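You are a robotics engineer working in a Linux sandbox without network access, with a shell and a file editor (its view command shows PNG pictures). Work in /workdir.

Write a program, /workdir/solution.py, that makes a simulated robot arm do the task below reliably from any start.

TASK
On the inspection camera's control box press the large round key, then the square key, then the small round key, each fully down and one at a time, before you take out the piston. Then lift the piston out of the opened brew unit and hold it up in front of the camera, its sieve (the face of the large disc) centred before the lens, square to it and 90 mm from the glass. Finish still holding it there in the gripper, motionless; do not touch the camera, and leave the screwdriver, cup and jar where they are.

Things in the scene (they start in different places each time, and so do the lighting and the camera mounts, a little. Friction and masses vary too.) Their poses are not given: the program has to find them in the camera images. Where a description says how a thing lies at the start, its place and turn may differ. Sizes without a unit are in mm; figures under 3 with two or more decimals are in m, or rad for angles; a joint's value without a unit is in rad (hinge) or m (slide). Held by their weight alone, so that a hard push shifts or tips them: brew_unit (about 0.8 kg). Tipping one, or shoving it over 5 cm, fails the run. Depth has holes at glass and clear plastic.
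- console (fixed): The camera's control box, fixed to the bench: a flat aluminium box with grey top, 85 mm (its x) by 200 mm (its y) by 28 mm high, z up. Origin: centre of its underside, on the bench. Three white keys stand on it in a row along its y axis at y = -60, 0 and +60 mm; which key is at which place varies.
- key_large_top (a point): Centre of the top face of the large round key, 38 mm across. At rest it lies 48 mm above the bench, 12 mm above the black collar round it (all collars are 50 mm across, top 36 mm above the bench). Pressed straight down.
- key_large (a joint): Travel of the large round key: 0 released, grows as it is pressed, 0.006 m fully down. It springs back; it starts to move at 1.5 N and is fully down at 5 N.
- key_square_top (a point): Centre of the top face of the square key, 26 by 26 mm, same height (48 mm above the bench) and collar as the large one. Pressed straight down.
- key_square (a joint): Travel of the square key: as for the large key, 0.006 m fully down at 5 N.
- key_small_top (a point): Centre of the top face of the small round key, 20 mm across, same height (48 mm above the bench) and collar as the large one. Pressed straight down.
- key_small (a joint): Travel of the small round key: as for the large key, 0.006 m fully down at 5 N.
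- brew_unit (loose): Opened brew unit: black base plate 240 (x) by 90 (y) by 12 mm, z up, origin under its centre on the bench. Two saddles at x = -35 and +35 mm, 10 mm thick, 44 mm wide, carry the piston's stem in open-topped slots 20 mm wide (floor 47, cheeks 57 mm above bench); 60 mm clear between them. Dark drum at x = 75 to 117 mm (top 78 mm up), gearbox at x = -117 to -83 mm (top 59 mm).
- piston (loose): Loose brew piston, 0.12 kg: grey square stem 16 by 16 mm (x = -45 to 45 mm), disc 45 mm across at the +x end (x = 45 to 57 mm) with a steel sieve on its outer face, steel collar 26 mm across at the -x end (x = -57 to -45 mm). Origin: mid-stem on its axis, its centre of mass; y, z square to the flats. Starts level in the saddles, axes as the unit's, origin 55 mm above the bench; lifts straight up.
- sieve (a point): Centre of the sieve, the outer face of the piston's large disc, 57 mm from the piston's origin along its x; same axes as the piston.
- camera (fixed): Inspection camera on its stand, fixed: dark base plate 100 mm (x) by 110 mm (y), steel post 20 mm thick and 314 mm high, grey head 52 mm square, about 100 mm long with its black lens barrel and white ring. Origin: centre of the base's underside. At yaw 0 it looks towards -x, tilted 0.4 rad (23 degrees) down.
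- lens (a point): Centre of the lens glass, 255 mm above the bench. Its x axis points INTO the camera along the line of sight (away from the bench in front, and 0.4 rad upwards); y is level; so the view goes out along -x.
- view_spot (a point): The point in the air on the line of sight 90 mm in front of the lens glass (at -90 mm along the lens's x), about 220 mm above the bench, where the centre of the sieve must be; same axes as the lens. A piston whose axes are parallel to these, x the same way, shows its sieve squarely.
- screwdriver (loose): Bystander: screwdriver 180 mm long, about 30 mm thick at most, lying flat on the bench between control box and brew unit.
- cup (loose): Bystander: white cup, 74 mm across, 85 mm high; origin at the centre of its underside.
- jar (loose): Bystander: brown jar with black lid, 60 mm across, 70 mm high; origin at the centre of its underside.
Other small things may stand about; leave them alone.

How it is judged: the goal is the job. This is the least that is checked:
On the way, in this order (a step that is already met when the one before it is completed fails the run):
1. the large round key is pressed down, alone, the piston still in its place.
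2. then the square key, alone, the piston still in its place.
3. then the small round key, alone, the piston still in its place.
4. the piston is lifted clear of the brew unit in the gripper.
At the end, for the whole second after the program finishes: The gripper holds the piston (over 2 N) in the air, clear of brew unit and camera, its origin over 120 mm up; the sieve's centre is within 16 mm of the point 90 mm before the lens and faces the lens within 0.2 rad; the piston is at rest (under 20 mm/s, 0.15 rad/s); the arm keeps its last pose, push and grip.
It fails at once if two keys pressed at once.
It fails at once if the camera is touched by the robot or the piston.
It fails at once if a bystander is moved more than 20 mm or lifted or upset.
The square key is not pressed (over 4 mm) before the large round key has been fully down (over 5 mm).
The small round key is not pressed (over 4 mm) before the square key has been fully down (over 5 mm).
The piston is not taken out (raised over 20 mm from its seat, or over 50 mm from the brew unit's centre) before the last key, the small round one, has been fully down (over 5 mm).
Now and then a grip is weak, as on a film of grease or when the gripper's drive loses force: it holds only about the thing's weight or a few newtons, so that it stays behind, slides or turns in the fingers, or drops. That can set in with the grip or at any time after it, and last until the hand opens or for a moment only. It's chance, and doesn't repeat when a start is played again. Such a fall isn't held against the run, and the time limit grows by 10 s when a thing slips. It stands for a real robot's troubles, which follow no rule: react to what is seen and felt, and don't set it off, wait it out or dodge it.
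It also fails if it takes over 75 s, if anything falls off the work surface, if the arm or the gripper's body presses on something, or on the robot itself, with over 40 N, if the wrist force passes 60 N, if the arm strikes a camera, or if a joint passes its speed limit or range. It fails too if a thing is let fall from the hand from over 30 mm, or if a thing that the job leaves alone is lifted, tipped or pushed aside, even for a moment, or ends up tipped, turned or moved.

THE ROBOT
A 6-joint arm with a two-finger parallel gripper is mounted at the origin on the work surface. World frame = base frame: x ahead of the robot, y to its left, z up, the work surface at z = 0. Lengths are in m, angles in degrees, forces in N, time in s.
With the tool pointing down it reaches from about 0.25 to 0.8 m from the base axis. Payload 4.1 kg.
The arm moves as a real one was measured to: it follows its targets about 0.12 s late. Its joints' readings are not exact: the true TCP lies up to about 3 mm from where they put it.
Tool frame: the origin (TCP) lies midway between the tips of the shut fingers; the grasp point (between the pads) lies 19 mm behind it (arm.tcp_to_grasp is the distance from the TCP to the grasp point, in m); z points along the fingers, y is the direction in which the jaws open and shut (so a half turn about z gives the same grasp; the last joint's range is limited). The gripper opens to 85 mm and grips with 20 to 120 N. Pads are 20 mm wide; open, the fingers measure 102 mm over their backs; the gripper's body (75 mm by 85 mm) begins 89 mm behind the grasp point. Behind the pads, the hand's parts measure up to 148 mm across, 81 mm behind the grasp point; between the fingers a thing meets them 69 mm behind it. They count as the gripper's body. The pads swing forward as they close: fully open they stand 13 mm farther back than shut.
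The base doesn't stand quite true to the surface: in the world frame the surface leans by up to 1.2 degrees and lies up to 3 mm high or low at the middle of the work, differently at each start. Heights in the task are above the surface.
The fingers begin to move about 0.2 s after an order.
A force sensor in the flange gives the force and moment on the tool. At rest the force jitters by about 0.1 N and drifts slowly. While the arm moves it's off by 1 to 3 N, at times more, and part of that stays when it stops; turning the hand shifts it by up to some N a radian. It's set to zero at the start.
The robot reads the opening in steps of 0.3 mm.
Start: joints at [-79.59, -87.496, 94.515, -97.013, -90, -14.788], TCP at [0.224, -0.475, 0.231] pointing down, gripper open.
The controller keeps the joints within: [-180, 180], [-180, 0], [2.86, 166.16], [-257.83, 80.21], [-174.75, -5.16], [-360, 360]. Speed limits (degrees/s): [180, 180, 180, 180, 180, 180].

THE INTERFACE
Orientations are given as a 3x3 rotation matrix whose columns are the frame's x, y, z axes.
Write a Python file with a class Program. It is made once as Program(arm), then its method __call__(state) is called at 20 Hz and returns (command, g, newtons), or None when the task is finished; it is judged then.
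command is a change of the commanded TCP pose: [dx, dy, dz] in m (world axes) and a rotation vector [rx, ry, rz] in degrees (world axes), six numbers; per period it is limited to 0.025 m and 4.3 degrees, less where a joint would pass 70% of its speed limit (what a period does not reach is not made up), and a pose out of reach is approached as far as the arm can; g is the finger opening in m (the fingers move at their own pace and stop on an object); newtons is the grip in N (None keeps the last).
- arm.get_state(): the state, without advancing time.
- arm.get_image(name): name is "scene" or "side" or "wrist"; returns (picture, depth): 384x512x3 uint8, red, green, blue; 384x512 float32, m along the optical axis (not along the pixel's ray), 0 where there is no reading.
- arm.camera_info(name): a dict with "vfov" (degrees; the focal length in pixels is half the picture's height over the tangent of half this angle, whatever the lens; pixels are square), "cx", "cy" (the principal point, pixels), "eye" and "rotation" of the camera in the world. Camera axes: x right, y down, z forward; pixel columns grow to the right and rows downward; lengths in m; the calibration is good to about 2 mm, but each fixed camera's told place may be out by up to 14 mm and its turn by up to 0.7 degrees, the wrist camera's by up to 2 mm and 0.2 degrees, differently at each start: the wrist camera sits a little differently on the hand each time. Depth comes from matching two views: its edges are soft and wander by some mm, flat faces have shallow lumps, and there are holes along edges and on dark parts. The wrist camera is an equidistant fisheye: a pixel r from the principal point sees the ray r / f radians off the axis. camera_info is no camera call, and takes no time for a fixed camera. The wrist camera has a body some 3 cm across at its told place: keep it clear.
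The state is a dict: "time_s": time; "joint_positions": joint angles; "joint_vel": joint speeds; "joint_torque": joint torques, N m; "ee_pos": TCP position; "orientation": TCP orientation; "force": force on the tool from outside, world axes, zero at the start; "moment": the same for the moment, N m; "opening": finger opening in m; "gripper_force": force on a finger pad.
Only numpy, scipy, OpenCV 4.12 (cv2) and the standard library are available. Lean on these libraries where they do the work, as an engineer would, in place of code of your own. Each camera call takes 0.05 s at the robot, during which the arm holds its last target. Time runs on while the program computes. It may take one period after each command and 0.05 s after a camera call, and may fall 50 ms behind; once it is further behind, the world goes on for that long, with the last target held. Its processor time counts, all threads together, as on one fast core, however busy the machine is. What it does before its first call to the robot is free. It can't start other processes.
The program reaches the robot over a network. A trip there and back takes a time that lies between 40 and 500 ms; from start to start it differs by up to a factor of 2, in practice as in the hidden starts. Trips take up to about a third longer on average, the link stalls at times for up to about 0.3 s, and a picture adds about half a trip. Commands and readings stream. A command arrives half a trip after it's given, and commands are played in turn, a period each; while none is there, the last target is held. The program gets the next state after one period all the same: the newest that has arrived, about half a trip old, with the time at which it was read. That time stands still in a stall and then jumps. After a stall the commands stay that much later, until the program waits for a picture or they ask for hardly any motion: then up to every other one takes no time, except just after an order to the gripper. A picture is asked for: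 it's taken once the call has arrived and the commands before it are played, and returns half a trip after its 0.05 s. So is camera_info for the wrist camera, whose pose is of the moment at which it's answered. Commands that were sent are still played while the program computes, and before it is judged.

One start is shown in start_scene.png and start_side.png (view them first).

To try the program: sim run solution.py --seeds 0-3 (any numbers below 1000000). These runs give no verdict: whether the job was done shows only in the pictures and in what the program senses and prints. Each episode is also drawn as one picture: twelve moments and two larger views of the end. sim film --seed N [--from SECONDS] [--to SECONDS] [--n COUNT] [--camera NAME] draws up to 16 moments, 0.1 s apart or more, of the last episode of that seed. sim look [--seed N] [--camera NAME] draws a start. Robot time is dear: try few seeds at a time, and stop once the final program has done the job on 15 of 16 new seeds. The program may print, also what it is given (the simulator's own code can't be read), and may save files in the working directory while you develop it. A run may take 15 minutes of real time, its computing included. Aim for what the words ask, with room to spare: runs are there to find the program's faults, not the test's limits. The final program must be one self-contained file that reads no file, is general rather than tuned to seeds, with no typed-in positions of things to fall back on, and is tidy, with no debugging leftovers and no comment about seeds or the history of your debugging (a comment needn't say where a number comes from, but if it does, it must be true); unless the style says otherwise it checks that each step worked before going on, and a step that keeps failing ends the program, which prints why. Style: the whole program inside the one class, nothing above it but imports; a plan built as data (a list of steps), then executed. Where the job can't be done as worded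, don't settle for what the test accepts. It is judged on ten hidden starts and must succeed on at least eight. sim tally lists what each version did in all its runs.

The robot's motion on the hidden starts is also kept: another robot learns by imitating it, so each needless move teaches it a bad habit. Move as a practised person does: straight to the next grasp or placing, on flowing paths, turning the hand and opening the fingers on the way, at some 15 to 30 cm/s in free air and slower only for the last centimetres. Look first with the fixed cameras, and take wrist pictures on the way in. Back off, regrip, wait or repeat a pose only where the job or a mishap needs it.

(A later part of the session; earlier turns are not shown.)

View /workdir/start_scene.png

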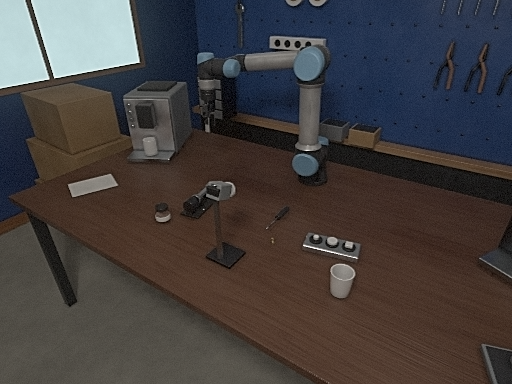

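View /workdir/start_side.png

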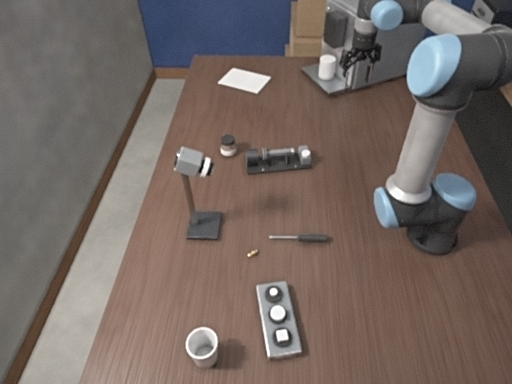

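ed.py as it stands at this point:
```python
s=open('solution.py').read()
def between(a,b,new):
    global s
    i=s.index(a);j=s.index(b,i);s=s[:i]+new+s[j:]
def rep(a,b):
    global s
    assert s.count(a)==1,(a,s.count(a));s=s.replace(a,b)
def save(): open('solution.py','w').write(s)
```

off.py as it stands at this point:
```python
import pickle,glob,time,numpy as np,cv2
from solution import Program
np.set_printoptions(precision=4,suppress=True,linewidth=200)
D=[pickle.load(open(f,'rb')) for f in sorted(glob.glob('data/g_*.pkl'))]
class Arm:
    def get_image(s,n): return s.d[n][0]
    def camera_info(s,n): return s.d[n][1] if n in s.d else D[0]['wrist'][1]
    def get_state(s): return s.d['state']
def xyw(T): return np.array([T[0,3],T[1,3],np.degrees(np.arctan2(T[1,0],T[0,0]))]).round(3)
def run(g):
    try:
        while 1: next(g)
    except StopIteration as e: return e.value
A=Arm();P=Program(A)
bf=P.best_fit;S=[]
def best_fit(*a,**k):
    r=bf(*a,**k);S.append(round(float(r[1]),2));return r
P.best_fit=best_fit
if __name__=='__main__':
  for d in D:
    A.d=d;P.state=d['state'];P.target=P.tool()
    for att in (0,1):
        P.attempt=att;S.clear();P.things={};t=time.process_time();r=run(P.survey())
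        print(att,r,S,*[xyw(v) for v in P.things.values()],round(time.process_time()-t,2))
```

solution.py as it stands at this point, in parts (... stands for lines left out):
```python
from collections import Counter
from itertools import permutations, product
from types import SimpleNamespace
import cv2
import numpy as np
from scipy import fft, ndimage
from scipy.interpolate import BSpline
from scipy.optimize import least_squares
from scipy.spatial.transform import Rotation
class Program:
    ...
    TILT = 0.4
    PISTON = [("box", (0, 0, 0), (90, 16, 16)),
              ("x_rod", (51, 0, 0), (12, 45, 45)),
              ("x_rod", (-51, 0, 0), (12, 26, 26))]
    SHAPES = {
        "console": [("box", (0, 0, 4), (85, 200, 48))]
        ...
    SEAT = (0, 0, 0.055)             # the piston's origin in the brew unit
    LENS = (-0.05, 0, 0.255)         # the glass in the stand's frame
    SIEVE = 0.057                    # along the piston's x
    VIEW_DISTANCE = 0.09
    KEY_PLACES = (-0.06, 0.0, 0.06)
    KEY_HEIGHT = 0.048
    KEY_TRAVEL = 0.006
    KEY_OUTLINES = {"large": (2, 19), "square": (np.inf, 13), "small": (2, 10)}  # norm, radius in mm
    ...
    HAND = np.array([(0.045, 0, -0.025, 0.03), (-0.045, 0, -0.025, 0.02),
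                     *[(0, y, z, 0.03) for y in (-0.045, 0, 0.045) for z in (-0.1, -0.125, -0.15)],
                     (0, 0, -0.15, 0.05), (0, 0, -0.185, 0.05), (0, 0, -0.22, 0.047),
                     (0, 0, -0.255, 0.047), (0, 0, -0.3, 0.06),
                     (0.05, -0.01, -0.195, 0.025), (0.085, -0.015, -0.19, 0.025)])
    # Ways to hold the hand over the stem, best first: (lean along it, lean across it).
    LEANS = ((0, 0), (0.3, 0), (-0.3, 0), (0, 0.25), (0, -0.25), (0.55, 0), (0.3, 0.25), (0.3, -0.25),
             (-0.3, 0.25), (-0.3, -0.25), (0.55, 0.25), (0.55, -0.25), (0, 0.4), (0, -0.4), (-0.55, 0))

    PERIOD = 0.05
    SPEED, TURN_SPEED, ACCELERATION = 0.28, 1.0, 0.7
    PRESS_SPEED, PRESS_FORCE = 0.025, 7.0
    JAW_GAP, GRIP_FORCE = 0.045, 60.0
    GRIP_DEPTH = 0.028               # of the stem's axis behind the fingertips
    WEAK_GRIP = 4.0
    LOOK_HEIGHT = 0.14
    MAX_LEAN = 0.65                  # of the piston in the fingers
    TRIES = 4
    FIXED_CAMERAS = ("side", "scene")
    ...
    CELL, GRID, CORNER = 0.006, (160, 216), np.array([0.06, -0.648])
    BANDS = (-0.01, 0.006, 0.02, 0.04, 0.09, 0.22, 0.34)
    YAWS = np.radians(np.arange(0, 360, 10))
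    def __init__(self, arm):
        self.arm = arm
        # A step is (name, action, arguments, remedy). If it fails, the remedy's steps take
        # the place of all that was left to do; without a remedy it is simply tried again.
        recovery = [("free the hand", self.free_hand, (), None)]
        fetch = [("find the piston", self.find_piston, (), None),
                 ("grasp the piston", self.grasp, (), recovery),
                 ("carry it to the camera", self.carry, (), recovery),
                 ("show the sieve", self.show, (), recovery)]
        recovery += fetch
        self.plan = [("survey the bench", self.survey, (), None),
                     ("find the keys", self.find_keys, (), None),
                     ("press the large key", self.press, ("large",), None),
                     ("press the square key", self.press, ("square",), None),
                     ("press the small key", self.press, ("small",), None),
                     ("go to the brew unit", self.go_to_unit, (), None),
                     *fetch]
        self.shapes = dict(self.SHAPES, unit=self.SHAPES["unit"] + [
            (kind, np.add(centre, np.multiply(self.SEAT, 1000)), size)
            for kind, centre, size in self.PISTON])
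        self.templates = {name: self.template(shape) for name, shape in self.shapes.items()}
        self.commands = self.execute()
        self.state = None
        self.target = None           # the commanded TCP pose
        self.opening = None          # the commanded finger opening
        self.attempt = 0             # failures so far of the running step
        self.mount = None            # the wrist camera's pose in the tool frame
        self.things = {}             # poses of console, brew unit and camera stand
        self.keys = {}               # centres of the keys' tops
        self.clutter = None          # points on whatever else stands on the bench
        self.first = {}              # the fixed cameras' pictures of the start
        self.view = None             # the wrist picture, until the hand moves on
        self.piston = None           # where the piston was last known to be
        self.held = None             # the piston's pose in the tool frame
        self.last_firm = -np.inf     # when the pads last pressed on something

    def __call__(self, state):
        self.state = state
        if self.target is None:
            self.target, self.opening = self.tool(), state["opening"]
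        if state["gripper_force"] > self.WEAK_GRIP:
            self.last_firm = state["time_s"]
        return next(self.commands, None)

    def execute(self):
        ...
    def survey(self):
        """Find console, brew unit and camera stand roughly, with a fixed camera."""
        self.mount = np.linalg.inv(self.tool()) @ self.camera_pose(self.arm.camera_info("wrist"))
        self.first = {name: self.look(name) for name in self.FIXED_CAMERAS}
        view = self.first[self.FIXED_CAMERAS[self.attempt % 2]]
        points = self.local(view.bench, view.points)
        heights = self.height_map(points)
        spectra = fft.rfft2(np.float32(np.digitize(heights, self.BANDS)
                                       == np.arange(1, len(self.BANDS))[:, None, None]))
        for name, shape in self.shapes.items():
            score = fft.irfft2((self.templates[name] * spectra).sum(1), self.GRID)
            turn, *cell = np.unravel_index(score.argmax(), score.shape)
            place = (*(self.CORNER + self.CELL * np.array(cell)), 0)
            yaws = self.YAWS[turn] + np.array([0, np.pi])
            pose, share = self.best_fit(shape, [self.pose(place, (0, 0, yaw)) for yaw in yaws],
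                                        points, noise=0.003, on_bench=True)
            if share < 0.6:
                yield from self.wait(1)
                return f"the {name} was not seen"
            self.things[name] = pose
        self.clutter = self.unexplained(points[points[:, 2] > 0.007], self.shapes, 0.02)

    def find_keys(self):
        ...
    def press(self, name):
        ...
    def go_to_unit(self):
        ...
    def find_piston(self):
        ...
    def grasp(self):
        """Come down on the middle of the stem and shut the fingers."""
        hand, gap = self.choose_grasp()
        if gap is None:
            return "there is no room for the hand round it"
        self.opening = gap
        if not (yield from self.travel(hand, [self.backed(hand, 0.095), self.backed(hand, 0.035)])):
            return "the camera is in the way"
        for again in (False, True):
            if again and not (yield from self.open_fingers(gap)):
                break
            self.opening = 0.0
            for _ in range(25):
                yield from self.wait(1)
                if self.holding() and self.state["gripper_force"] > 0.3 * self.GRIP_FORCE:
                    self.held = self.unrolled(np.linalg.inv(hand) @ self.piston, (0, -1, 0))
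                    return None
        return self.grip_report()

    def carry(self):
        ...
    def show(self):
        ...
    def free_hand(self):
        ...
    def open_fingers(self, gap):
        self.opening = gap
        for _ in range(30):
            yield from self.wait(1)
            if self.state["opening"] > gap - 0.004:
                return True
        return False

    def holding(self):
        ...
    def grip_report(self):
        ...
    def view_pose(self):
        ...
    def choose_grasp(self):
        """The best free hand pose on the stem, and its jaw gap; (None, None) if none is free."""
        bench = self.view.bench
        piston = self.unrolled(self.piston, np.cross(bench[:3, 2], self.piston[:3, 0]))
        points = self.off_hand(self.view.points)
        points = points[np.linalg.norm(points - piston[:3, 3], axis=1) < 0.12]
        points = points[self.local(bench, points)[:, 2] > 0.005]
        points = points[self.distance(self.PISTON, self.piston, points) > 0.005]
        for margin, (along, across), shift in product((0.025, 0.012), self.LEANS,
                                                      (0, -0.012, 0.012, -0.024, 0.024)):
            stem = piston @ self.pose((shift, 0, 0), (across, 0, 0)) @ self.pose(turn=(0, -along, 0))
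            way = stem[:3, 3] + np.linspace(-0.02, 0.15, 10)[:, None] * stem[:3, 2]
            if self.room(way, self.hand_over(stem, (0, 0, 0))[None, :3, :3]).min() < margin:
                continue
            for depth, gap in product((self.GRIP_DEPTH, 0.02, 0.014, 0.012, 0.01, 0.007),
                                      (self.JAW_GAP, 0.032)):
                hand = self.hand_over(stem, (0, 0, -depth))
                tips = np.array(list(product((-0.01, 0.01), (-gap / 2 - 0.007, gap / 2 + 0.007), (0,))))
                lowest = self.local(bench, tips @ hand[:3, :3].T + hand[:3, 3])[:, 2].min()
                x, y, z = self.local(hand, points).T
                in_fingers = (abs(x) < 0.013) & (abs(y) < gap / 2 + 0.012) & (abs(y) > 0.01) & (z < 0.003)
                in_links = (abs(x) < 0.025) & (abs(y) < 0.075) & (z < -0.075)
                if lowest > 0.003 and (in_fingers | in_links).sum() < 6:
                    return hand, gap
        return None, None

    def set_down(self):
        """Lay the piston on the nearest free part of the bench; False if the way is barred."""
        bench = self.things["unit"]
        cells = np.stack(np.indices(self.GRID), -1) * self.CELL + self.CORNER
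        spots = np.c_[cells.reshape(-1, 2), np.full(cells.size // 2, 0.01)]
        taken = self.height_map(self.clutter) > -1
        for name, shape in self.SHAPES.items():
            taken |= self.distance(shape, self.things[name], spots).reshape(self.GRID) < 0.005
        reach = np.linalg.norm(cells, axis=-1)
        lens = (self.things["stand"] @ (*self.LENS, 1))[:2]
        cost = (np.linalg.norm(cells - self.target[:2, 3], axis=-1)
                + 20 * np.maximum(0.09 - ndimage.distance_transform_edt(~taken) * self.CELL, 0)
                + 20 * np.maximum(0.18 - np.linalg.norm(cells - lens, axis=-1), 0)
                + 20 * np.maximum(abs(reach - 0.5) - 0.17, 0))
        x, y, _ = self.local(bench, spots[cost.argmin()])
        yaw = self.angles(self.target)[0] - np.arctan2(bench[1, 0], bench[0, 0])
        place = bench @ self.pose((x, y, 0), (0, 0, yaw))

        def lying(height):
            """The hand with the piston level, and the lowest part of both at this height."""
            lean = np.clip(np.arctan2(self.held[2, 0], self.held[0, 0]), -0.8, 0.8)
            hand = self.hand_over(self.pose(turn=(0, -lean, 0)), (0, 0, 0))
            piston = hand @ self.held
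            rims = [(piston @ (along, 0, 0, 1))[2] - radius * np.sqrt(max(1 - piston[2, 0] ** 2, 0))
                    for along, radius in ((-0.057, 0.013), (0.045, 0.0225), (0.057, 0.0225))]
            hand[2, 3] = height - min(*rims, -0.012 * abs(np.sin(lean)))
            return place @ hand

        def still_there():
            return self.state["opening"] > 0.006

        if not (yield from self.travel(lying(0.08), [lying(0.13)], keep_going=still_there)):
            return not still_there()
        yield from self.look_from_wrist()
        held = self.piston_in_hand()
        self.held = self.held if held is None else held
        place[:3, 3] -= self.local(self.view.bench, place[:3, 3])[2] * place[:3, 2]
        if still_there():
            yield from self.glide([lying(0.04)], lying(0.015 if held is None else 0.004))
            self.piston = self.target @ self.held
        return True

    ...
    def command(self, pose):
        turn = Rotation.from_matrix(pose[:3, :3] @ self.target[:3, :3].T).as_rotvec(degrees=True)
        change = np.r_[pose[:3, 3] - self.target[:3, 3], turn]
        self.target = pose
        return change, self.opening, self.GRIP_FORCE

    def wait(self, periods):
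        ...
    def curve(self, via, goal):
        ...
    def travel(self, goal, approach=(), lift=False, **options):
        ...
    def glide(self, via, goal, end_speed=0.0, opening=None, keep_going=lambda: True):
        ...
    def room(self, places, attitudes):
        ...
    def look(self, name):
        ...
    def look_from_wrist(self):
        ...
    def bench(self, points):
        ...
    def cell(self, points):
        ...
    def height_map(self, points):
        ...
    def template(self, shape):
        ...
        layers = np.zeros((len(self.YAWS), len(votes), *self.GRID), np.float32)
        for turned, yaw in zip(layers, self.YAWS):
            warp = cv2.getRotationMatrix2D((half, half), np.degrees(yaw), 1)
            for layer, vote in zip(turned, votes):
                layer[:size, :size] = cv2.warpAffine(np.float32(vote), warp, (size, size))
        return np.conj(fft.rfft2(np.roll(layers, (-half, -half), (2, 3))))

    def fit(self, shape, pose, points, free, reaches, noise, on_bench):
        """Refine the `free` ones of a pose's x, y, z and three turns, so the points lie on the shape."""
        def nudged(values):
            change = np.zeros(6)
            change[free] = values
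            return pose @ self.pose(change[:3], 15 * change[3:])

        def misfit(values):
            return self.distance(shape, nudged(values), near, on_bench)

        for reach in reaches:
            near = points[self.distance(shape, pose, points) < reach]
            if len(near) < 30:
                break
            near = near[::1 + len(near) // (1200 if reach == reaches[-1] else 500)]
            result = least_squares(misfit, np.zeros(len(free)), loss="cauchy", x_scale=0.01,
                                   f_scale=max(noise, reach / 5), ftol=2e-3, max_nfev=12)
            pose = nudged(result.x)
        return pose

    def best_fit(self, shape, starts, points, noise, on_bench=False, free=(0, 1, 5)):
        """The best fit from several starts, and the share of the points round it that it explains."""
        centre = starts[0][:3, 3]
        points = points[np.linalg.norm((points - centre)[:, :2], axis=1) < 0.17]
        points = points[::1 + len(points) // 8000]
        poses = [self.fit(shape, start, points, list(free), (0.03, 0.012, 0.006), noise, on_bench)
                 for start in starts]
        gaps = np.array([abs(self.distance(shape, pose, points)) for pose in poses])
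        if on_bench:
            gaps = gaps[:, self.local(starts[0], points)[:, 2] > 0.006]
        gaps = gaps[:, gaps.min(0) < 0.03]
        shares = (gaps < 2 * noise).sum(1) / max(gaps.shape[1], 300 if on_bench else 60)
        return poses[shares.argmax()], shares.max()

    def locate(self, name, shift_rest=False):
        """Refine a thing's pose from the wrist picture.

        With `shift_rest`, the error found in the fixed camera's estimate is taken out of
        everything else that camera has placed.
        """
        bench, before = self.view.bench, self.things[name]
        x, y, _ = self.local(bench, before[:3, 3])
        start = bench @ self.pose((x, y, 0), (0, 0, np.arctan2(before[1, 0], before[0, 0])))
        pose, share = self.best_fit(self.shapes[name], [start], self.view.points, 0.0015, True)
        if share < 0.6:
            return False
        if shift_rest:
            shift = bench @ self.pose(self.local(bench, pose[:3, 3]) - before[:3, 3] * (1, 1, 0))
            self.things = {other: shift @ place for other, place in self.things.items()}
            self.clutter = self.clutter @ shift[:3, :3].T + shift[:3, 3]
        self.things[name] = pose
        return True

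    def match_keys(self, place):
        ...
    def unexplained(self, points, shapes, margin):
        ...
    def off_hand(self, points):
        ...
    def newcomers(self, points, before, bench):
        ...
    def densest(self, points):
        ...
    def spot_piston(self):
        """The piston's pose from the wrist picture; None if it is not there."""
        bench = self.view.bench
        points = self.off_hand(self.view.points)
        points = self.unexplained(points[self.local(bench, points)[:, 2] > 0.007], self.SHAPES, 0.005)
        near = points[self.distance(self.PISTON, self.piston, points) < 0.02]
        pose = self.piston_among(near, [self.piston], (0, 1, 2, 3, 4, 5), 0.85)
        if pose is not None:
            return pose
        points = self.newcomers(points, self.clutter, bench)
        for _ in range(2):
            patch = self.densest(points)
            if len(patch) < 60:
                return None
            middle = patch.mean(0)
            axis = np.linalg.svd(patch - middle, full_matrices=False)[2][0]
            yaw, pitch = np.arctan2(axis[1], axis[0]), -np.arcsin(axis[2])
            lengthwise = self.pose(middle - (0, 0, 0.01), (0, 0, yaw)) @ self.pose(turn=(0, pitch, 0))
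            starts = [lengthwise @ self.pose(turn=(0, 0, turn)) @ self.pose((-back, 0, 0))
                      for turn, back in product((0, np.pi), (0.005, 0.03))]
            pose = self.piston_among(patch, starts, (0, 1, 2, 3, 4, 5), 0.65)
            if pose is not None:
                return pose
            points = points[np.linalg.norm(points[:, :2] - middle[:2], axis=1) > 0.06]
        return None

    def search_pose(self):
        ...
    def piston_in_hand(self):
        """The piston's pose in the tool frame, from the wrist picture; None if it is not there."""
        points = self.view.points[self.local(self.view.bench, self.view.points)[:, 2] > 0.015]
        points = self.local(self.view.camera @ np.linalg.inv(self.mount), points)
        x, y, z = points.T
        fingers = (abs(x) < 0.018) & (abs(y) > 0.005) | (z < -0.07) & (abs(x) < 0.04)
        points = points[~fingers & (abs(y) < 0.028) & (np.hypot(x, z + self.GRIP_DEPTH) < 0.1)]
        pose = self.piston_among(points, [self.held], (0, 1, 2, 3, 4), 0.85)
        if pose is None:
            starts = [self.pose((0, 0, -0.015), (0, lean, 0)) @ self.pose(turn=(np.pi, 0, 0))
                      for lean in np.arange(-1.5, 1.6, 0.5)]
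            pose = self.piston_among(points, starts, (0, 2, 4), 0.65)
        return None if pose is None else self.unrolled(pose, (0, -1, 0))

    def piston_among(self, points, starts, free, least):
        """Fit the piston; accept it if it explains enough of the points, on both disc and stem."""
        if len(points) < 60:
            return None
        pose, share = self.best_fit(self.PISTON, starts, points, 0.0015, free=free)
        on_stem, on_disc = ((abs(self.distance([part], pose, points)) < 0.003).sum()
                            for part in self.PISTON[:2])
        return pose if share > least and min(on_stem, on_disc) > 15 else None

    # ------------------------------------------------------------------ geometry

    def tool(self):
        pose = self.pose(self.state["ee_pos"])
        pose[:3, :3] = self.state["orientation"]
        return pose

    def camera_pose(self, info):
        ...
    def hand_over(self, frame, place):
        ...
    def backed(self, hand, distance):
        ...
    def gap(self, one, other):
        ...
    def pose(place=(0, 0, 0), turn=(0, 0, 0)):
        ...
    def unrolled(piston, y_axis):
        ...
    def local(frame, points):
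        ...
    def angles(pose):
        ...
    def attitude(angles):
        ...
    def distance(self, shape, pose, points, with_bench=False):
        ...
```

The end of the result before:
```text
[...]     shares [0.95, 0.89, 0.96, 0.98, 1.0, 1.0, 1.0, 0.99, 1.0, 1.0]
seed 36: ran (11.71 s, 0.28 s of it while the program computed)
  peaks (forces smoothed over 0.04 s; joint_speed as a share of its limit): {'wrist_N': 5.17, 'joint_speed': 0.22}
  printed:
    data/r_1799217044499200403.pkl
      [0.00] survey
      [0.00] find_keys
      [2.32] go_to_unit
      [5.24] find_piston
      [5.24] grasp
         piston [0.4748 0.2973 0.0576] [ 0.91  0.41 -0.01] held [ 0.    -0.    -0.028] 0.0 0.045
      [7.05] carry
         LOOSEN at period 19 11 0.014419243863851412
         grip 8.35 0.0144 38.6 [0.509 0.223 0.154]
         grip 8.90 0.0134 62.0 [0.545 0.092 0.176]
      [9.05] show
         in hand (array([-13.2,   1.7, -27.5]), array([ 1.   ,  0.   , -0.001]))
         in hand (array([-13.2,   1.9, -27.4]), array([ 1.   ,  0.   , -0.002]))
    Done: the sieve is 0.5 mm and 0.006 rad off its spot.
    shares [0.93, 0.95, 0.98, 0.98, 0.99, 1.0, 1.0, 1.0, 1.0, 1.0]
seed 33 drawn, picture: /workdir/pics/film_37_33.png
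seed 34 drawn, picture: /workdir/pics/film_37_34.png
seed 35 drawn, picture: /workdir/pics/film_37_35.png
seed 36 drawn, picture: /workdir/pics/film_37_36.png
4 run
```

```bash
cd /workdir; . ./mk.sh
sed -i 's/q.uniform(0.0138,0.0152)/q.uniform(0.0159,0.0163)/' hook_turn.txt
cat >> hook_turn.txt <<'E'
        if s.step=='carry' and not hasattr(s,'tight'):
            s.tight=True; s.MAX_LEAN=-1; loc=s.locate
            def bad(n,**k):
                if n=='stand' and s.step=='show': s.locate=loc; return False
                return loc(n,**k)
            s.locate=bad; s.MAX_LEAN=0.65
        if s.step=='free_hand' and 'locate' in s.__dict__: del s.locate
E
mk hook_turn.txt "(3,8)"; sim run devdrop.py --seeds 37-40 | grep -v " key "
```

```text
seed 37: ran (26.86 s, 0.56 s of it while the program computed)
  peaks (forces smoothed over 0.04 s; joint_speed as a share of its limit): {'wrist_N': 5.47, 'joint_speed': 0.34}
  printed:
    data/r_1799217099650742907.pkl
      [0.00] survey
      [0.00] find_keys
      [4.03] go_to_unit
      [6.73] find_piston
      [6.73] grasp
         piston [ 0.4568 -0.2978  0.0593] [ 0.95 -0.32  0.  ] held [ 0.    -0.    -0.028] -0.0 0.045
      [8.44] carry
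         LOOSEN at period 13 3 0.016013205474279497
         grip 9.34 0.0149 27.5 [ 0.47  -0.287  0.125]
         grip 9.39 0.016 0.5 [ 0.47  -0.278  0.13 ]
         grip 9.49 0.0149 19.1 [ 0.472 -0.256  0.14 ]
         grip 9.54 0.0123 62.0 [ 0.473 -0.243  0.144]
      [10.49] show
         in hand (array([-12.8,   0.4, -11.8]), array([ 0.97 ,  0.003, -0.245]))
    10.8 s: could not show the sieve: the camera stand does not match its shape
      [10.85] free_hand
         in hand (array([-12.8,   0.4, -11.8]), array([ 0.97 ,  0.003, -0.245]))
      [11.20] set_down
         in hand (array([-12.7,   0.3, -11.7]), array([ 0.969,  0.003, -0.246]))
         grip 13.91 0.0149 21.7 [ 0.504 -0.174  0.013]
         grip 13.95 0.0207 0.0 [ 0.504 -0.174  0.013]
         grip 14.01 0.0296 0.0 [ 0.504 -0.174  0.013]
         grip 14.06 0.0369 0.0 [ 0.504 -0.174  0.013]
         grip 14.10 0.0432 0.0 [ 0.504 -0.174  0.013]
         grip 14.15 0.0451 0.0 [ 0.504 -0.174  0.013]
      [15.11] find_piston
         piston [ 0.4945 -0.1712  0.0196] [ 0.97 -0.25  0.09] held [ 0.     0.    -0.014] 0.0 0.045
      [16.79] grasp
         piston [ 0.4942 -0.1712  0.0194] [ 0.96 -0.25  0.09] held [ 0.     0.    -0.012] 0.0 0.045
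      [18.34] carry
         grip 18.58 0.0139 35.8 [ 0.495 -0.171  0.009]
         grip 18.63 0.0155 8.8 [ 0.495 -0.171  0.012]
         grip 18.78 0.0136 2.2 [ 0.493 -0.171  0.03 ]
         grip 18.84 0.001 0.0 [ 0.492 -0.17   0.041]
         grip 18.89 0.0 0.0 [ 0.491 -0.17   0.052]
    19.0 s: could not carry it to the camera: no firm hold (opening 0 mm, grip 0 N)
      [19.01] free_hand
      [19.64] find_piston
         piston [ 0.4936 -0.1703  0.0196] [ 0.97 -0.24  0.09] held [ 0.     0.    -0.012] -0.0 0.045
      [21.08] grasp
         piston [ 0.4926 -0.1698  0.0194] [ 0.97 -0.24  0.09] held [-0.     0.    -0.012] 0.0 0.045
      [22.65] carry
      [24.20] show
         in hand (array([  0.9,   0.7, -12.2]), array([ 1.   , -0.   ,  0.001]))
         in hand (array([  0.8,   0.7, -12.2]), array([ 1.,  0., -0.]))
    Done: the sieve is 0.6 mm and 0.005 rad off its spot.
    shares [0.98, 0.96, 0.97, 0.98, 1.0, 1.0, 1.0, 1.0, 1.0, 0.99, 1.0, 1.0, 0.99, 1.0, 1.0, 0.99, 1.0, 1.0, 0.99, 1.0, 1.0, 1.0, 1.0, 1.0, 1.0]
seed 38: ran (17.11 s, 0.57 s of it while the program computed)
  peaks (forces smoothed over 0.04 s; joint_speed as a share of its limit): {'wrist_N': 6.52, 'joint_speed': 0.29}
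  printed:
    data/r_1799217099449060904.pkl
      [0.00] survey
      [0.00] find_keys
      [2.57] go_to_unit
      [5.68] find_piston
      [5.68] grasp
         piston [0.4356 0.2752 0.0508] [0.96 0.27 0.01] held [ 0.    -0.    -0.028] 0.0 0.045
      [7.24] carry
         LOOSEN at period 15 7 0.016173119605420512
         grip 8.33 0.0157 6.1 [0.429 0.241 0.135]
         grip 8.69 0.0115 0.0 [0.444 0.148 0.157]
         grip 8.73 0.0052 0.0 [0.446 0.137 0.159]
         grip 8.78 0.0003 0.0 [0.448 0.123 0.16 ]
    8.9 s: could not carry it to the camera: no firm hold (opening 0 mm, grip 0 N)
      [8.93] free_hand
      [9.59] find_piston
         piston [0.4094 0.0791 0.0158] [ 0.95 -0.29  0.1 ] held [-0.     0.    -0.012] -0.0 0.045
      [11.42] grasp
         piston [0.4093 0.0795 0.0155] [ 0.96 -0.28  0.1 ] held [-0.     0.    -0.012] -0.0 0.045
      [13.07] carry
      [14.47] show
         in hand (array([  1.7,   1.4, -12.3]), array([ 1.   ,  0.   , -0.003]))
         in hand (array([  1.8,   1.5, -12.3]), array([ 1.   ,  0.   , -0.002]))
    Done: the sieve is 1.6 mm and 0.009 rad off its spot.
    shares [0.91, 0.93, 0.96, 0.98, 0.99, 1.0, 0.99, 1.0, 0.86, 0.98, 0.47, 1.0, 1.0, 0.99, 1.0, 1.0]
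seed 39: ran (24.12 s, 0.73 s of it while the program computed)
  peaks (forces smoothed over 0.04 s; joint_speed as a share of its limit): {'wrist_N': 6.72, 'joint_speed': 0.38}
  printed:
    data/r_1799217099676950812.pkl
      [0.00] survey
      [0.00] find_keys
      [4.14] go_to_unit
      [6.80] find_piston
      [6.80] grasp
         piston [ 0.5534 -0.2463  0.0526] [ 0.92 -0.39  0.01] held [ 0.    -0.    -0.028] 0.0 0.045
      [8.45] carry
         LOOSEN at period 13 6 0.016002837897382733
         grip 8.68 0.0139 51.4 [ 0.565 -0.251  0.025]
         grip 8.76 0.0155 12.1 [ 0.565 -0.25   0.025]
         grip 9.16 0.0034 0.0 [ 0.564 -0.251  0.072]
         grip 9.21 0.0 0.0 [ 0.564 -0.252  0.082]
    9.3 s: could not carry it to the camera: no firm hold (opening 0 mm, grip 0 N)
      [9.35] free_hand
      [10.01] find_piston
      [10.43] grasp
         piston [ 0.552  -0.2475  0.0526] [ 0.92 -0.39  0.01] held [ 0.     0.    -0.028] 0.0 0.045
      [12.04] carry
         grip 12.95 0.0157 4.4 [ 0.55  -0.234  0.124]
         grip 13.30 0.0113 0.0 [ 0.544 -0.163  0.15 ]
         grip 13.35 0.0039 0.0 [ 0.542 -0.15   0.153]
         grip 13.40 0.0003 0.0 [ 0.541 -0.137  0.156]
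    13.5 s: could not carry it to the camera: no firm hold (opening 0 mm, grip 0 N)
      [13.53] free_hand
      [14.29] find_piston
         piston [ 0.4876 -0.0242  0.0178] [0.53 0.84 0.1 ] held [ 0.    -0.    -0.012] 0.0 0.045
         piston [ 0.49   -0.0195  0.0178] [0.52 0.85 0.1 ] held [ 0.012 -0.    -0.012] 0.0 0.032
      [17.95] grasp
         piston [ 0.4903 -0.019   0.0181] [0.53 0.84 0.1 ] held [ 0.012 -0.    -0.012] -0.0 0.032
      [19.42] carry
      [21.52] show
         in hand (array([ 11.7,   2. , -12.1]), array([ 1.   , -0.   , -0.001]))
         in hand (array([ 11.8,   1.9, -12.1]), array([ 1.   , -0.001, -0.001]))
    Done: the sieve is 2.0 mm and 0.012 rad off its spot.
    shares [0.98, 0.92, 0.98, 0.97, 0.99, 1.0, 0.99, 1.0, 1.0, 0.99, 0.99, 0.99, 0.98, 1.0, 0.92, 0.98, 1.0, 0.91, 1.0, 1.0, 1.0, 0.99]
seed 40: ran (22.79 s, 0.38 s of it while the program computed)
  peaks (forces smoothed over 0.04 s; joint_speed as a share of its limit): {'wrist_N': 5.73, 'joint_speed': 0.31}
  printed:
    data/r_1799217099784641508.pkl
      [0.00] survey
      [0.00] find_keys
      [4.06] go_to_unit
      [6.95] find_piston
      [6.95] grasp
         piston [ 0.4119 -0.3315  0.0611] [ 0.9  -0.43 -0.01] held [ 0.     0.    -0.028] 0.0 0.045
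      [8.50] carry
         LOOSEN at period 15 3 0.015983576008340425
         grip 9.49 0.0157 8.4 [ 0.41  -0.289  0.136]
         grip 9.55 0.016 0.4 [ 0.413 -0.275  0.14 ]
         grip 9.65 0.0128 62.1 [ 0.418 -0.248  0.147]
      [10.65] show
         in hand (array([  7.1,  -2.4, -34.5]), array([ 0.993, -0.002,  0.118]))
    10.9 s: could not show the sieve: the camera stand does not match its shape
      [10.94] free_hand
         in hand (array([  7.2,  -2.3, -34.5]), array([ 0.993, -0.002,  0.119]))
      [11.23] set_down
         in hand (array([  7. ,  -2. , -34.4]), array([ 0.993, -0.002,  0.119]))
         grip 14.22 0.0176 0.0 [0.522 0.228 0.004]
         grip 14.28 0.0249 0.0 [0.522 0.228 0.004]
         grip 14.32 0.0325 0.0 [0.522 0.228 0.004]
         grip 14.38 0.0398 0.0 [0.522 0.228 0.004]
         grip 14.43 0.0448 0.0 [0.522 0.228 0.004]
      [15.47] find_piston
         piston [0.5224 0.2304 0.0333] [ 0.99 -0.14  0.07] held [ 0.     0.    -0.028] 0.0 0.045
      [16.77] grasp
         piston [0.5234 0.231  0.0328] [ 0.98 -0.16  0.07] held [ 0.     0.    -0.028] 0.0 0.045
      [18.27] carry
      [20.12] show
         in hand (array([  4.6,  -0. , -12. ]), array([ 1.   , -0.   ,  0.003]))
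         in hand (array([  4.7,   0.1, -12. ]), array([ 1.   , -0.   ,  0.002]))
    Done: the sieve is 1.1 mm and 0.011 rad off its spot.
    shares [0.98, 0.91, 0.97, 0.98, 1.0, 1.0, 0.87, 0.87, 0.87, 0.0, 0.99, 0.9, 0.0, 0.99, 0.9, 0.82, 1.0, 1.0, 1.0, 1.0]
seed 37 drawn, picture: /workdir/pics/film_41_37.png
seed 38 drawn, picture: /workdir/pics/film_41_38.png
seed 39 drawn, picture: /workdir/pics/film_41_39.png
seed 40 drawn, picture: /workdir/pics/film_41_40.png
4 run
```

```bash
cd /workdir; cat > ov.py <<'E'
import pickle,sys,numpy as np,cv2
from solution import Program
np.set_printoptions(precision=4,suppress=True)
d=pickle.load(open(sys.argv[1],'rb'));P=Program(None);P.clutter=d['clutter'];P.mount=d['mount']
ims=[]
for v in d['views'][4:]:
    if v[0]!='wrist': continue
    print(v[:3],v[4][:3,3],np.degrees(P.angles(v[4])),'bench z here',(v[3].bench@[*v[4][:2,3],0,1])[2],v[3].bench[:3,2]);ims.append(v[3].picture[...,::-1].copy())
while len(ims)%4: ims.append(ims[0]*0)
cv2.imwrite('pics/c.png',np.vstack([np.hstack(ims[i:i+4]) for i in range(0,len(ims),4)]))
E
python3 ov.py data/r_1799217099784641508.pkl
```

View /workdir/pics/c.png

```text
('wrist', 'show', 10.75) [ 0.4596 -0.0319  0.1687] [-10.672  -22.1729  -0.4803] bench z here 0.003361688795893024 [0.0144 0.015  0.9998]
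('wrist', 'free_hand', 11.0417) [ 0.4596 -0.0319  0.1687] [-10.672  -22.1729  -0.4803] bench z here 0.0033459166074622263 [0.0155 0.0147 0.9998]
('wrist', 'set_down', 12.9333) [0.523  0.2286 0.0814] [-10.5997  -6.1691  -0.6077] bench z here -0.0009730212886703629 [0.0146 0.0074 0.9999]
('wrist', 'find_piston', 15.575) [0.5079 0.232  0.1392] [-10.6     -6.1415  -0.6077] bench z here 0.00040397264787599835 [0.0153 0.0078 0.9999]
('wrist', 'find_piston', 16.5833) [0.5154 0.2323 0.13  ] [-8.1181 -4.2563 -0.5656] bench z here -0.0003951323090211024 [0.0147 0.0069 0.9999]
('wrist', 'show', 20.225) [0.4919 0.0347 0.1737] [ -6.2973 -22.1262  -0.5297] bench z here 0.0023301666558695 [0.0127 0.0145 0.9998]
('wrist', 'show', 21.2667) [ 0.4722 -0.0022  0.188 ] [ -6.6736 -22.4715  -0.9905] bench z here 0.0030269307953280575 [0.0154 0.0148 0.9998]
```

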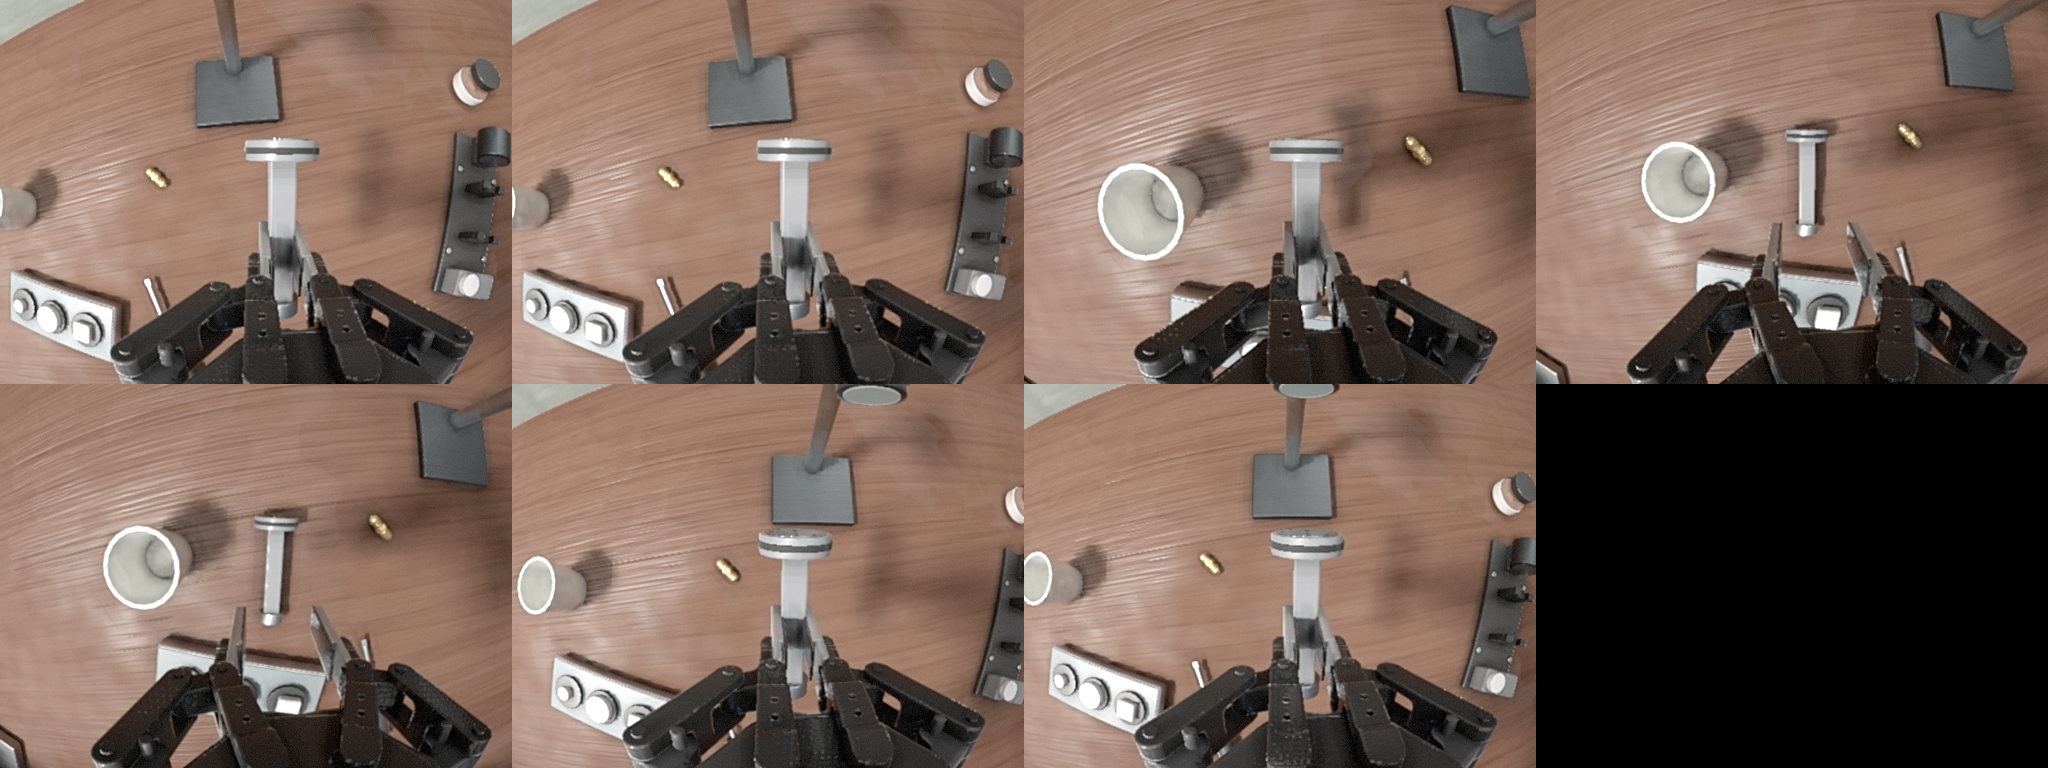

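```bash
cd /workdir; cat > e5.py <<'E'
from ed import *
between("    def best_fit(self","    def locate(",'''    def best_fit(self, shape, starts, points, eye, noise, on_bench=False, free=(0, 1, 5)):
        """The best fit from several starts, and the share of the points round it that it explains.

        A point is explained if it lies on a face of the shape that is turned towards the eye.
        """
        points = points[np.linalg.norm((points - starts[0][:3, 3])[:, :2], axis=1) < 0.17]
        points = points[::1 + len(points) // 8000]
        poses = [self.fit(shape, start, points, list(free), noise, on_bench) for start in starts]
        if on_bench:
            points = points[self.local(starts[0], points)[:, 2] > 0.006]
        nearer = points + 0.006 * (eye - points) / np.linalg.norm(eye - points, axis=1, keepdims=True)
        gaps = np.array([abs(self.distance(shape, pose, points)) for pose in poses])
        in_sight = np.array([self.distance(shape, pose, nearer) > -0.001 for pose in poses])
        around = max((gaps.min(0) < 0.03).sum(), 300 if on_bench else 60)
        shares = ((gaps < 2 * noise) & in_sight).sum(1) / around
        return poses[shares.argmax()], shares.max()

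''')
rep("def fit(self, shape, pose, points, free, reaches, noise, on_bench):","def fit(self, shape, pose, points, free, noise, on_bench):")
rep("for reach in reaches:","for reach, count in ((0.03, 500), (0.012, 500), (0.006, 1200)):")
rep("(1200 if reach == reaches[-1] else 500)","count")
rep("""                                        points, noise=0.003, on_bench=True)""","""                                        points, eye, noise=0.003, on_bench=True)""")
rep("""        points = self.local(view.bench, view.points)
        heights""","""        points, eye = self.local(view.bench, view.points), self.local(view.bench, view.camera[:3, 3])
        heights""")
rep("""[start], self.view.points, 0.0015, True)""","""[start], self.view.points,
                                    self.view.camera[:3, 3], noise=0.0015, on_bench=True)""")
between("    def piston_among(","    # ------------------------------------------------------------------ geometry",'''    def piston_among(self, points, eye, starts, free, least):
        """Fit the piston; accept it if it explains enough of the points, on both disc and stem."""
        if len(points) < 60:
            return None
        away = starts[0][:3, 3] - eye
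        behind = self.pose(0.014 * away / np.linalg.norm(away))
        starts = starts + [behind @ start for start in starts]
        pose, share = self.best_fit(self.PISTON, starts, points, eye, noise=0.0015, free=free)
        on_stem, on_disc = ((abs(self.distance([part], pose, points)) < 0.003).sum()
                            for part in self.PISTON[:2])
        return pose if share > least and min(on_stem, on_disc) > 15 else None

''')
rep("""        bench = self.view.bench
        points = self.off_hand(self.view.points)
        points = self.unex""","""        bench, eye = self.view.bench, self.view.camera[:3, 3]
        points = self.off_hand(self.view.points)
        points = self.unex""")
rep("self.piston_among(near, [self.piston], (0, 1, 2, 3, 4, 5), 0.85)","self.piston_among(near, eye, [self.piston], range(6), 0.9)")
rep("self.piston_among(patch, starts, (0, 1, 2, 3, 4, 5), 0.65)","self.piston_among(patch, eye, starts, range(6), 0.7)")
rep("self.piston_among(points, [self.held], (0, 1, 2, 3, 4), 0.85)","self.piston_among(points, self.mount[:3, 3], [self.held], range(5), 0.9)")
rep("self.piston_among(points, starts, (0, 2, 4), 0.65)","self.piston_among(points, self.mount[:3, 3], starts, range(5), 0.7)")
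rep("self.pose(middle - (0, 0, 0.01), (0, 0, yaw))","self.pose(middle, (0, 0, yaw))")
rep("points[points[:, 2] > 0.007], self.shapes, 0.02)","points[points[:, 2] > 0.011], self.shapes, 0.025)")
rep("""        taken = self.height_map(self.clutter) > -1
""","""        seen = self.view.points[abs(self.local(self.view.bench, self.view.points)[:, 2] - 0.03) < 0.025]
        taken = self.height_map(np.vstack([self.clutter, seen])) > -1
        taken &= ndimage.uniform_filter(np.float32(taken), 3) > 0.25
""")
rep("np.maximum(0.09 - ndimage","np.maximum(0.08 - ndimage")
rep("np.maximum(0.18 - np.linalg","np.maximum(0.165 - np.linalg")
# tighten on a sagging grip
rep("JAW_GAP, GRIP_FORCE = 0.045, 60.0","JAW_GAP, GRIP_FORCE, TIGHT_GRIP = 0.045, 60.0, 120.0")
rep("""        return change, self.opening, self.GRIP_FORCE""","""        return change, self.opening, self.grip""")
rep("""        self.attempt = 0  ""","""        self.grip = self.GRIP_FORCE  # the commanded grip
        self.attempt = 0  """)
rep("""        return next(self.commands, None)""","""        if self.held is not None and state["gripper_force"] < 0.6 * self.GRIP_FORCE and self.time_held(state):
            self.grip = self.TIGHT_GRIP
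        return next(self.commands, None)""".replace(" and self.time_held(state)",""))
rep("""        self.opening = gap
        for _ in range(30):""","""        self.opening, self.grip = gap, self.GRIP_FORCE
        for _ in range(30):""")
rep("""self.state["gripper_force"] > 0.3 * self.GRIP_FORCE""","""self.state["gripper_force"] > 0.7 * self.GRIP_FORCE""")
save()
E
python3 e5.py
cat > v10.py <<'E'
import pickle,numpy as np,time,glob,cv2
from solution import Program
np.set_printoptions(precision=3,suppress=True,linewidth=200)
P=Program(None);S=[];bf=P.best_fit
def best_fit(*a,**k):
    r=bf(*a,**k);S.append(round(float(r[1]),2));return r
P.best_fit=best_fit
for f in sorted(glob.glob('data/r_*'))[3:]:
  d=pickle.load(open(f,'rb'));P.clutter=d['clutter'];P.mount=d['mount']
  for v in d['views']:
    if v[0]!='wrist' or len(v)<8:continue
    P.view=v[3];P.target=v[4];P.piston=v[5];P.things=dict(v[6]);P.held=v[7];t=time.process_time();S.clear()
    if v[1]=='find_piston':
        r=P.spot_piston();s1=list(S);S.clear();P.piston=np.eye(4);r2=P.spot_piston()
        print(f[-8:],v[1],s1,P.local(P.view.bench,r[:3,3]),r[:3,0],'| blind',S,None if r2 is None else np.array(P.gap(r,r2)),round(time.process_time()-t,2))
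    elif v[1] in('show','free_hand','set_down'):
        P.held=P.pose((0,0,-.028),(np.pi,0,0));r=P.piston_in_hand();s1=list(S);S.clear();t1=time.process_time()-t
        P.held=P.pose((0,0,-.028),(0,1.2,0))@P.pose(turn=(np.pi,0,0));r2=P.piston_in_hand();P.locate('stand')
        print(f[-8:],v[1],s1,r[:3,3]*1e3,r[:3,0],round(t1,2),'| blind',S,np.array(P.gap(r,r2)))
E
OMP_NUM_THREADS=1 python3 v10.py; OMP_NUM_THREADS=1 python3 off.py | cut -c1-30 | awk '{printf "%s;",$0} END{print ""}'
```

```text
4430.pkl show [1.0] [  1.552   1.598 -27.746] [ 1.    -0.    -0.002] 0.06 | blind [0.28, 1.0, 0.99] [0.    0.001]
4430.pkl show [1.0] [  1.453   1.295 -27.756] [ 1.    -0.    -0.002] 0.05 | blind [0.27, 1.0, 0.99] [0.    0.003]
9225.pkl show [1.0] [  1.774   1.023 -27.46 ] [ 1.    -0.     0.002] 0.06 | blind [0.3, 1.0, 1.0] [0. 0.]
9225.pkl show [1.0] [  1.555   0.968 -27.469] [1. 0. 0.] 0.09 | blind [0.32, 1.0, 0.99] [0.001 0.048]
0448.pkl show [1.0] [ -0.142   1.274 -27.641] [ 1.    -0.     0.002] 0.07 | blind [0.32, 1.0, 1.0] [0.    0.004]
0448.pkl show [1.0] [ -0.142   1.336 -27.698] [ 1.    -0.     0.004] 0.05 | blind [0.26, 1.0, 0.99] [0.001 0.051]
8224.pkl show [1.0] [  0.097   1.746 -28.192] [ 1. -0. -0.] 0.06 | blind [0.35, 1.0, 1.0] [0.    0.016]
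8224.pkl show [1.0] [ -0.022   1.727 -28.334] [ 1.    -0.     0.004] 0.05 | blind [0.58, 1.0, 1.0] [0.    0.024]
6714.pkl find_piston [1.0] [0.559 0.04  0.018] [0.987 0.133 0.09 ] | blind [1.0] [0. 0.] 0.71
6714.pkl find_piston [1.0] [0.559 0.04  0.018] [0.986 0.136 0.096] | blind [1.0] [0. 0.] 0.43
6714.pkl show [1.0] [-0.527  0.661 -8.792] [ 1.    -0.001 -0.002] 0.09 | blind [1.0, 1.0] [0.001 0.035]
6714.pkl show [1.0] [-0.26   0.797 -8.74 ] [ 1.    -0.001 -0.002] 0.07 | blind [1.0, 1.0] [0.001 0.026]
7022.pkl find_piston [1.0] [ 0.528 -0.142  0.018] [0.994 0.011 0.108] | blind [1.0] [0. 0.] 0.85
7022.pkl find_piston [1.0] [ 0.529 -0.141  0.018] [0.994 0.01  0.107] | blind [1.0] [0. 0.] 0.39
7022.pkl show [0.99] [ -1.17    2.295 -12.731] [1. 0. 0.] 0.06 | blind [0.28, 0.99, 0.99] [0.    0.019]
7022.pkl show [0.99] [ -1.192   2.302 -12.752] [1.    0.    0.001] 0.06 | blind [0.28, 0.99, 1.0] [0.    0.016]
7365.pkl find_piston [0.99] [0.526 0.136 0.017] [ 0.928 -0.356  0.11 ] | blind [0.99] [0. 0.] 0.83
7365.pkl find_piston [0.92] [0.526 0.136 0.018] [ 0.926 -0.362  0.107] | blind [1.0] [0.    0.001] 0.42
7365.pkl show [1.0] [ -0.518   0.949 -12.733] [1. 0. 0.] 0.06 | blind [0.55, 1.0, 0.99] [0. 0.]
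7365.pkl show [1.0] [ -0.513   0.968 -12.752] [ 1.    -0.    -0.001] 0.07 | blind [0.53, 1.0, 0.99] [0. 0.]
2550.pkl find_piston [1.0] [ 0.62  -0.233  0.017] [ 0.578 -0.811  0.09 ] | blind [1.0] [0. 0.] 0.65
2550.pkl find_piston [1.0] [ 0.653 -0.204  0.018] [ 0.748 -0.66   0.075] | blind [1.0] [0. 0.] 0.59
2550.pkl find_piston [1.0] [ 0.655 -0.204  0.017] [ 0.756 -0.648  0.089] | blind [1.0] [0. 0.] 0.45
6081.pkl show [1.0] [ 10.967   1.29  -27.158] [ 1.     0.    -0.002] 0.05 | blind [0.28, 1.0, 0.99] [0.    0.019]
6081.pkl show [1.0] [  7.759   0.997 -22.483] [ 0.997 -0.     0.079] 0.05 | blind [0.22, 1.0, 1.0] [0.    0.005]
6081.pkl show [1.0] [  7.959   1.108 -22.448] [0.997 0.    0.078] 0.05 | blind [1.0, 1.0] [0.002 0.019]
8869.pkl show [1.0] [ 11.321   1.324 -27.623] [ 1.     0.    -0.003] 0.04 | blind [0.29, 1.0, 0.99] [0.    0.019]
8869.pkl show [1.0] [ 11.292   1.414 -27.633] [ 1.    -0.    -0.001] 0.06 | blind [0.28, 1.0, 0.99] [0.    0.008]
0403.pkl show [1.0] [-13.198   1.682 -27.464] [ 1.     0.    -0.001] 0.09 | blind [0.38, 1.0, 0.99] [0.    0.008]
0403.pkl show [1.0] [-13.184   1.89  -27.448] [ 1.     0.    -0.002] 0.08 | blind [0.4, 1.0, 1.0] [0.   0.01]
7055.pkl show [1.0] [ 10.098   0.181 -27.175] [ 1.     0.    -0.003] 0.08 | blind [0.25, 1.0, 0.99] [0.   0.02]
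7055.pkl show [1.0] [  9.977   0.172 -27.219] [ 1.    -0.    -0.001] 0.03 | blind [0.26, 1.0, 1.0] [0. 0.]
0904.pkl find_piston [0.85] [0.409 0.077 0.018] [ 0.957 -0.271  0.101] | blind [0.85] [0. 0.] 0.84
0904.pkl find_piston [1.0] [0.41  0.079 0.018] [ 0.956 -0.277  0.099] | blind [1.0] [0.001 0.004] 0.41
0904.pkl show [1.0] [  1.652   1.385 -12.315] [ 1.     0.    -0.003] 0.05 | blind [0.26, 1.0, 0.99] [0.    0.006]
0904.pkl show [1.0] [  1.778   1.479 -12.289] [ 1.    -0.    -0.002] 0.05 | blind [0.27, 1.0, 1.0] [0.    0.005]
2907.pkl show [0.44, 1.0] [-12.838   0.803 -11.77 ] [ 0.97  -0.004 -0.245] 0.68 | blind [0.53, 1.0, 0.99] [0. 0.]
2907.pkl free_hand [0.42, 1.0] [-12.803   0.178 -11.802] [ 0.969  0.007 -0.246] 0.68 | blind [0.53, 1.0, 1.0] [0. 0.]
2907.pkl set_down [0.43, 1.0] [-12.689   1.517 -11.691] [ 0.969 -0.022 -0.246] 0.51 | blind [0.52, 1.0, 1.0] [0. 0.]
2907.pkl find_piston [1.0] [ 0.495 -0.172  0.018] [ 0.965 -0.246  0.086] | blind [1.0] [0.    0.001] 0.26
2907.pkl find_piston [1.0] [ 0.494 -0.172  0.018] [ 0.964 -0.248  0.094] | blind [1.0] [0.    0.003] 0.28
2907.pkl find_piston [1.0] [ 0.494 -0.171  0.018] [ 0.967 -0.236  0.091] | blind [1.0] [0.    0.001] 0.28
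2907.pkl find_piston [1.0] [ 0.493 -0.17   0.018] [ 0.967 -0.237  0.092] | blind [1.0] [0.001 0.004] 0.31
2907.pkl show [1.0] [  0.883   0.651 -12.197] [ 1.    -0.     0.001] 0.05 | blind [0.28, 1.0, 1.0] [0.    0.007]
2907.pkl show [1.0] [  0.823   0.685 -12.167] [ 1.     0.    -0.001] 0.05 | blind [0.41, 1.0, 1.0] [0.001 0.037]
0812.pkl find_piston [1.0] [ 0.553 -0.247  0.055] [ 0.923 -0.385  0.006] | blind [1.0] [0.    0.001] 0.7
0812.pkl find_piston [0.98] [ 0.488 -0.024  0.017] [0.533 0.84  0.103] | blind [0.98] [0. 0.] 0.77
0812.pkl find_piston [0.92] [ 0.49  -0.019  0.018] [0.522 0.847 0.104] | blind [0.74, 0.87] [0.    0.001] 0.55
0812.pkl find_piston [0.91] [ 0.491 -0.019  0.018] [0.526 0.844 0.103] | blind [0.64, 0.88] [0.    0.001] 0.6
0812.pkl show [1.0] [ 11.698   1.992 -12.124] [ 1.    -0.    -0.001] 0.07 | blind [0.35, 1.0, 1.0] [0.    0.011]
0812.pkl show [1.0] [ 11.707   1.934 -12.133] [ 1.    -0.001 -0.001] 0.09 | blind [0.84, 1.0, 0.99] [0.    0.011]
1508.pkl show [1.0] [  9.071  -0.379 -18.077] [ 0.993 -0.001  0.121] 0.07 | blind [0.2, 1.0, 1.0] [0.001 0.007]
1508.pkl free_hand [1.0] [  9.048  -0.595 -18.115] [0.993 0.    0.121] 0.05 | blind [0.2, 1.0, 1.0] [0.    0.002]
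1508.pkl set_down [1.0] [  9.105  -0.354 -18.03 ] [ 0.992 -0.     0.123] 0.04 | blind [0.35, 1.0, 1.0] [0.002 0.009]
1508.pkl find_piston [0.48, 1.0] [0.526 0.227 0.018] [ 0.98  -0.186  0.073] | blind [1.0] [0. 0.] 0.6
1508.pkl find_piston [1.0] [0.528 0.228 0.018] [ 0.981 -0.182  0.073] | blind [1.0] [0. 0.] 0.36
1508.pkl show [1.0] [  4.517  -0.008 -12.018] [1.    0.    0.002] 0.08 | blind [0.3, 1.0, 1.0] [0.    0.007]
1508.pkl show [1.0] [  4.667   0.116 -11.971] [1.    0.    0.002] 0.03 | blind [0.3, 1.0, 1.0] [0.    0.025]
0 None [0.77, 0.88, 0.9] [  0.;1 the console was not seen [0.;0 None [0.91, 0.86, 0.92] [   ;1 None [0.93, 0.89, 0.91] [   ;0 None [0.89, 0.84, 0.95] [0.4;1 None [0.87, 0.77, 0.9] [0.41;0 None [0.83, 0.92, 0.94] [  0;1 None [0.8, 0.82, 0.92] [  0.;0 None [0.84, 0.93, 0.96] [  0;1 None [0.9, 0.9, 0.93] [  0.4;0 None [0.88, 0.79, 0.95] [ 0.;1 None [0.92, 0.84, 0.93] [  0;0 None [0.91, 0.87, 0.95] [  0;1 None [0.89, 0.88, 0.89] [  0;0 None [0.82, 0.92, 0.92] [  0;1 the console was not seen [0.;0 None [0.89, 0.8, 0.96] [  0.;1 None [0.86, 0.82, 0.93] [  0;0 None [0.8, 0.88, 0.94] [  0.;1 None [0.83, 0.82, 0.95] [  0;0 None [0.87, 0.88, 0.95] [  0;1 None [0.75, 0.86, 0.89] [  0;0 None [0.89, 0.83, 0.89] [   ;1 None [0.85, 0.85, 0.85] [   ;0 None [0.83, 0.91, 0.94] [ 0.;1 None [0.82, 0.85, 0.85] [ 0.;0 None [0.88, 0.85, 0.92] [  0;1 None [0.91, 0.63, 0.92] [ 0.;0 None [0.89, 0.81, 0.95] [  0;1 the unit was not seen [0.87,;0 None [0.9, 0.79, 0.94] [  0.;1 None [0.86, 0.86, 0.95] [  0;0 None [0.89, 0.86, 0.95] [0.4;1 None [0.87, 0.85, 0.93] [0.4;0 None [0.81, 0.91, 0.93] [  0;1 None [0.76, 0.95, 0.91] [  0;0 None [0.91, 0.84, 0.94] [   ;1 None [0.92, 0.76, 0.95] [0.4;0 None [0.86, 0.93, 0.94] [  0;1 None [0.78, 0.89, 0.92] [  0;
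```

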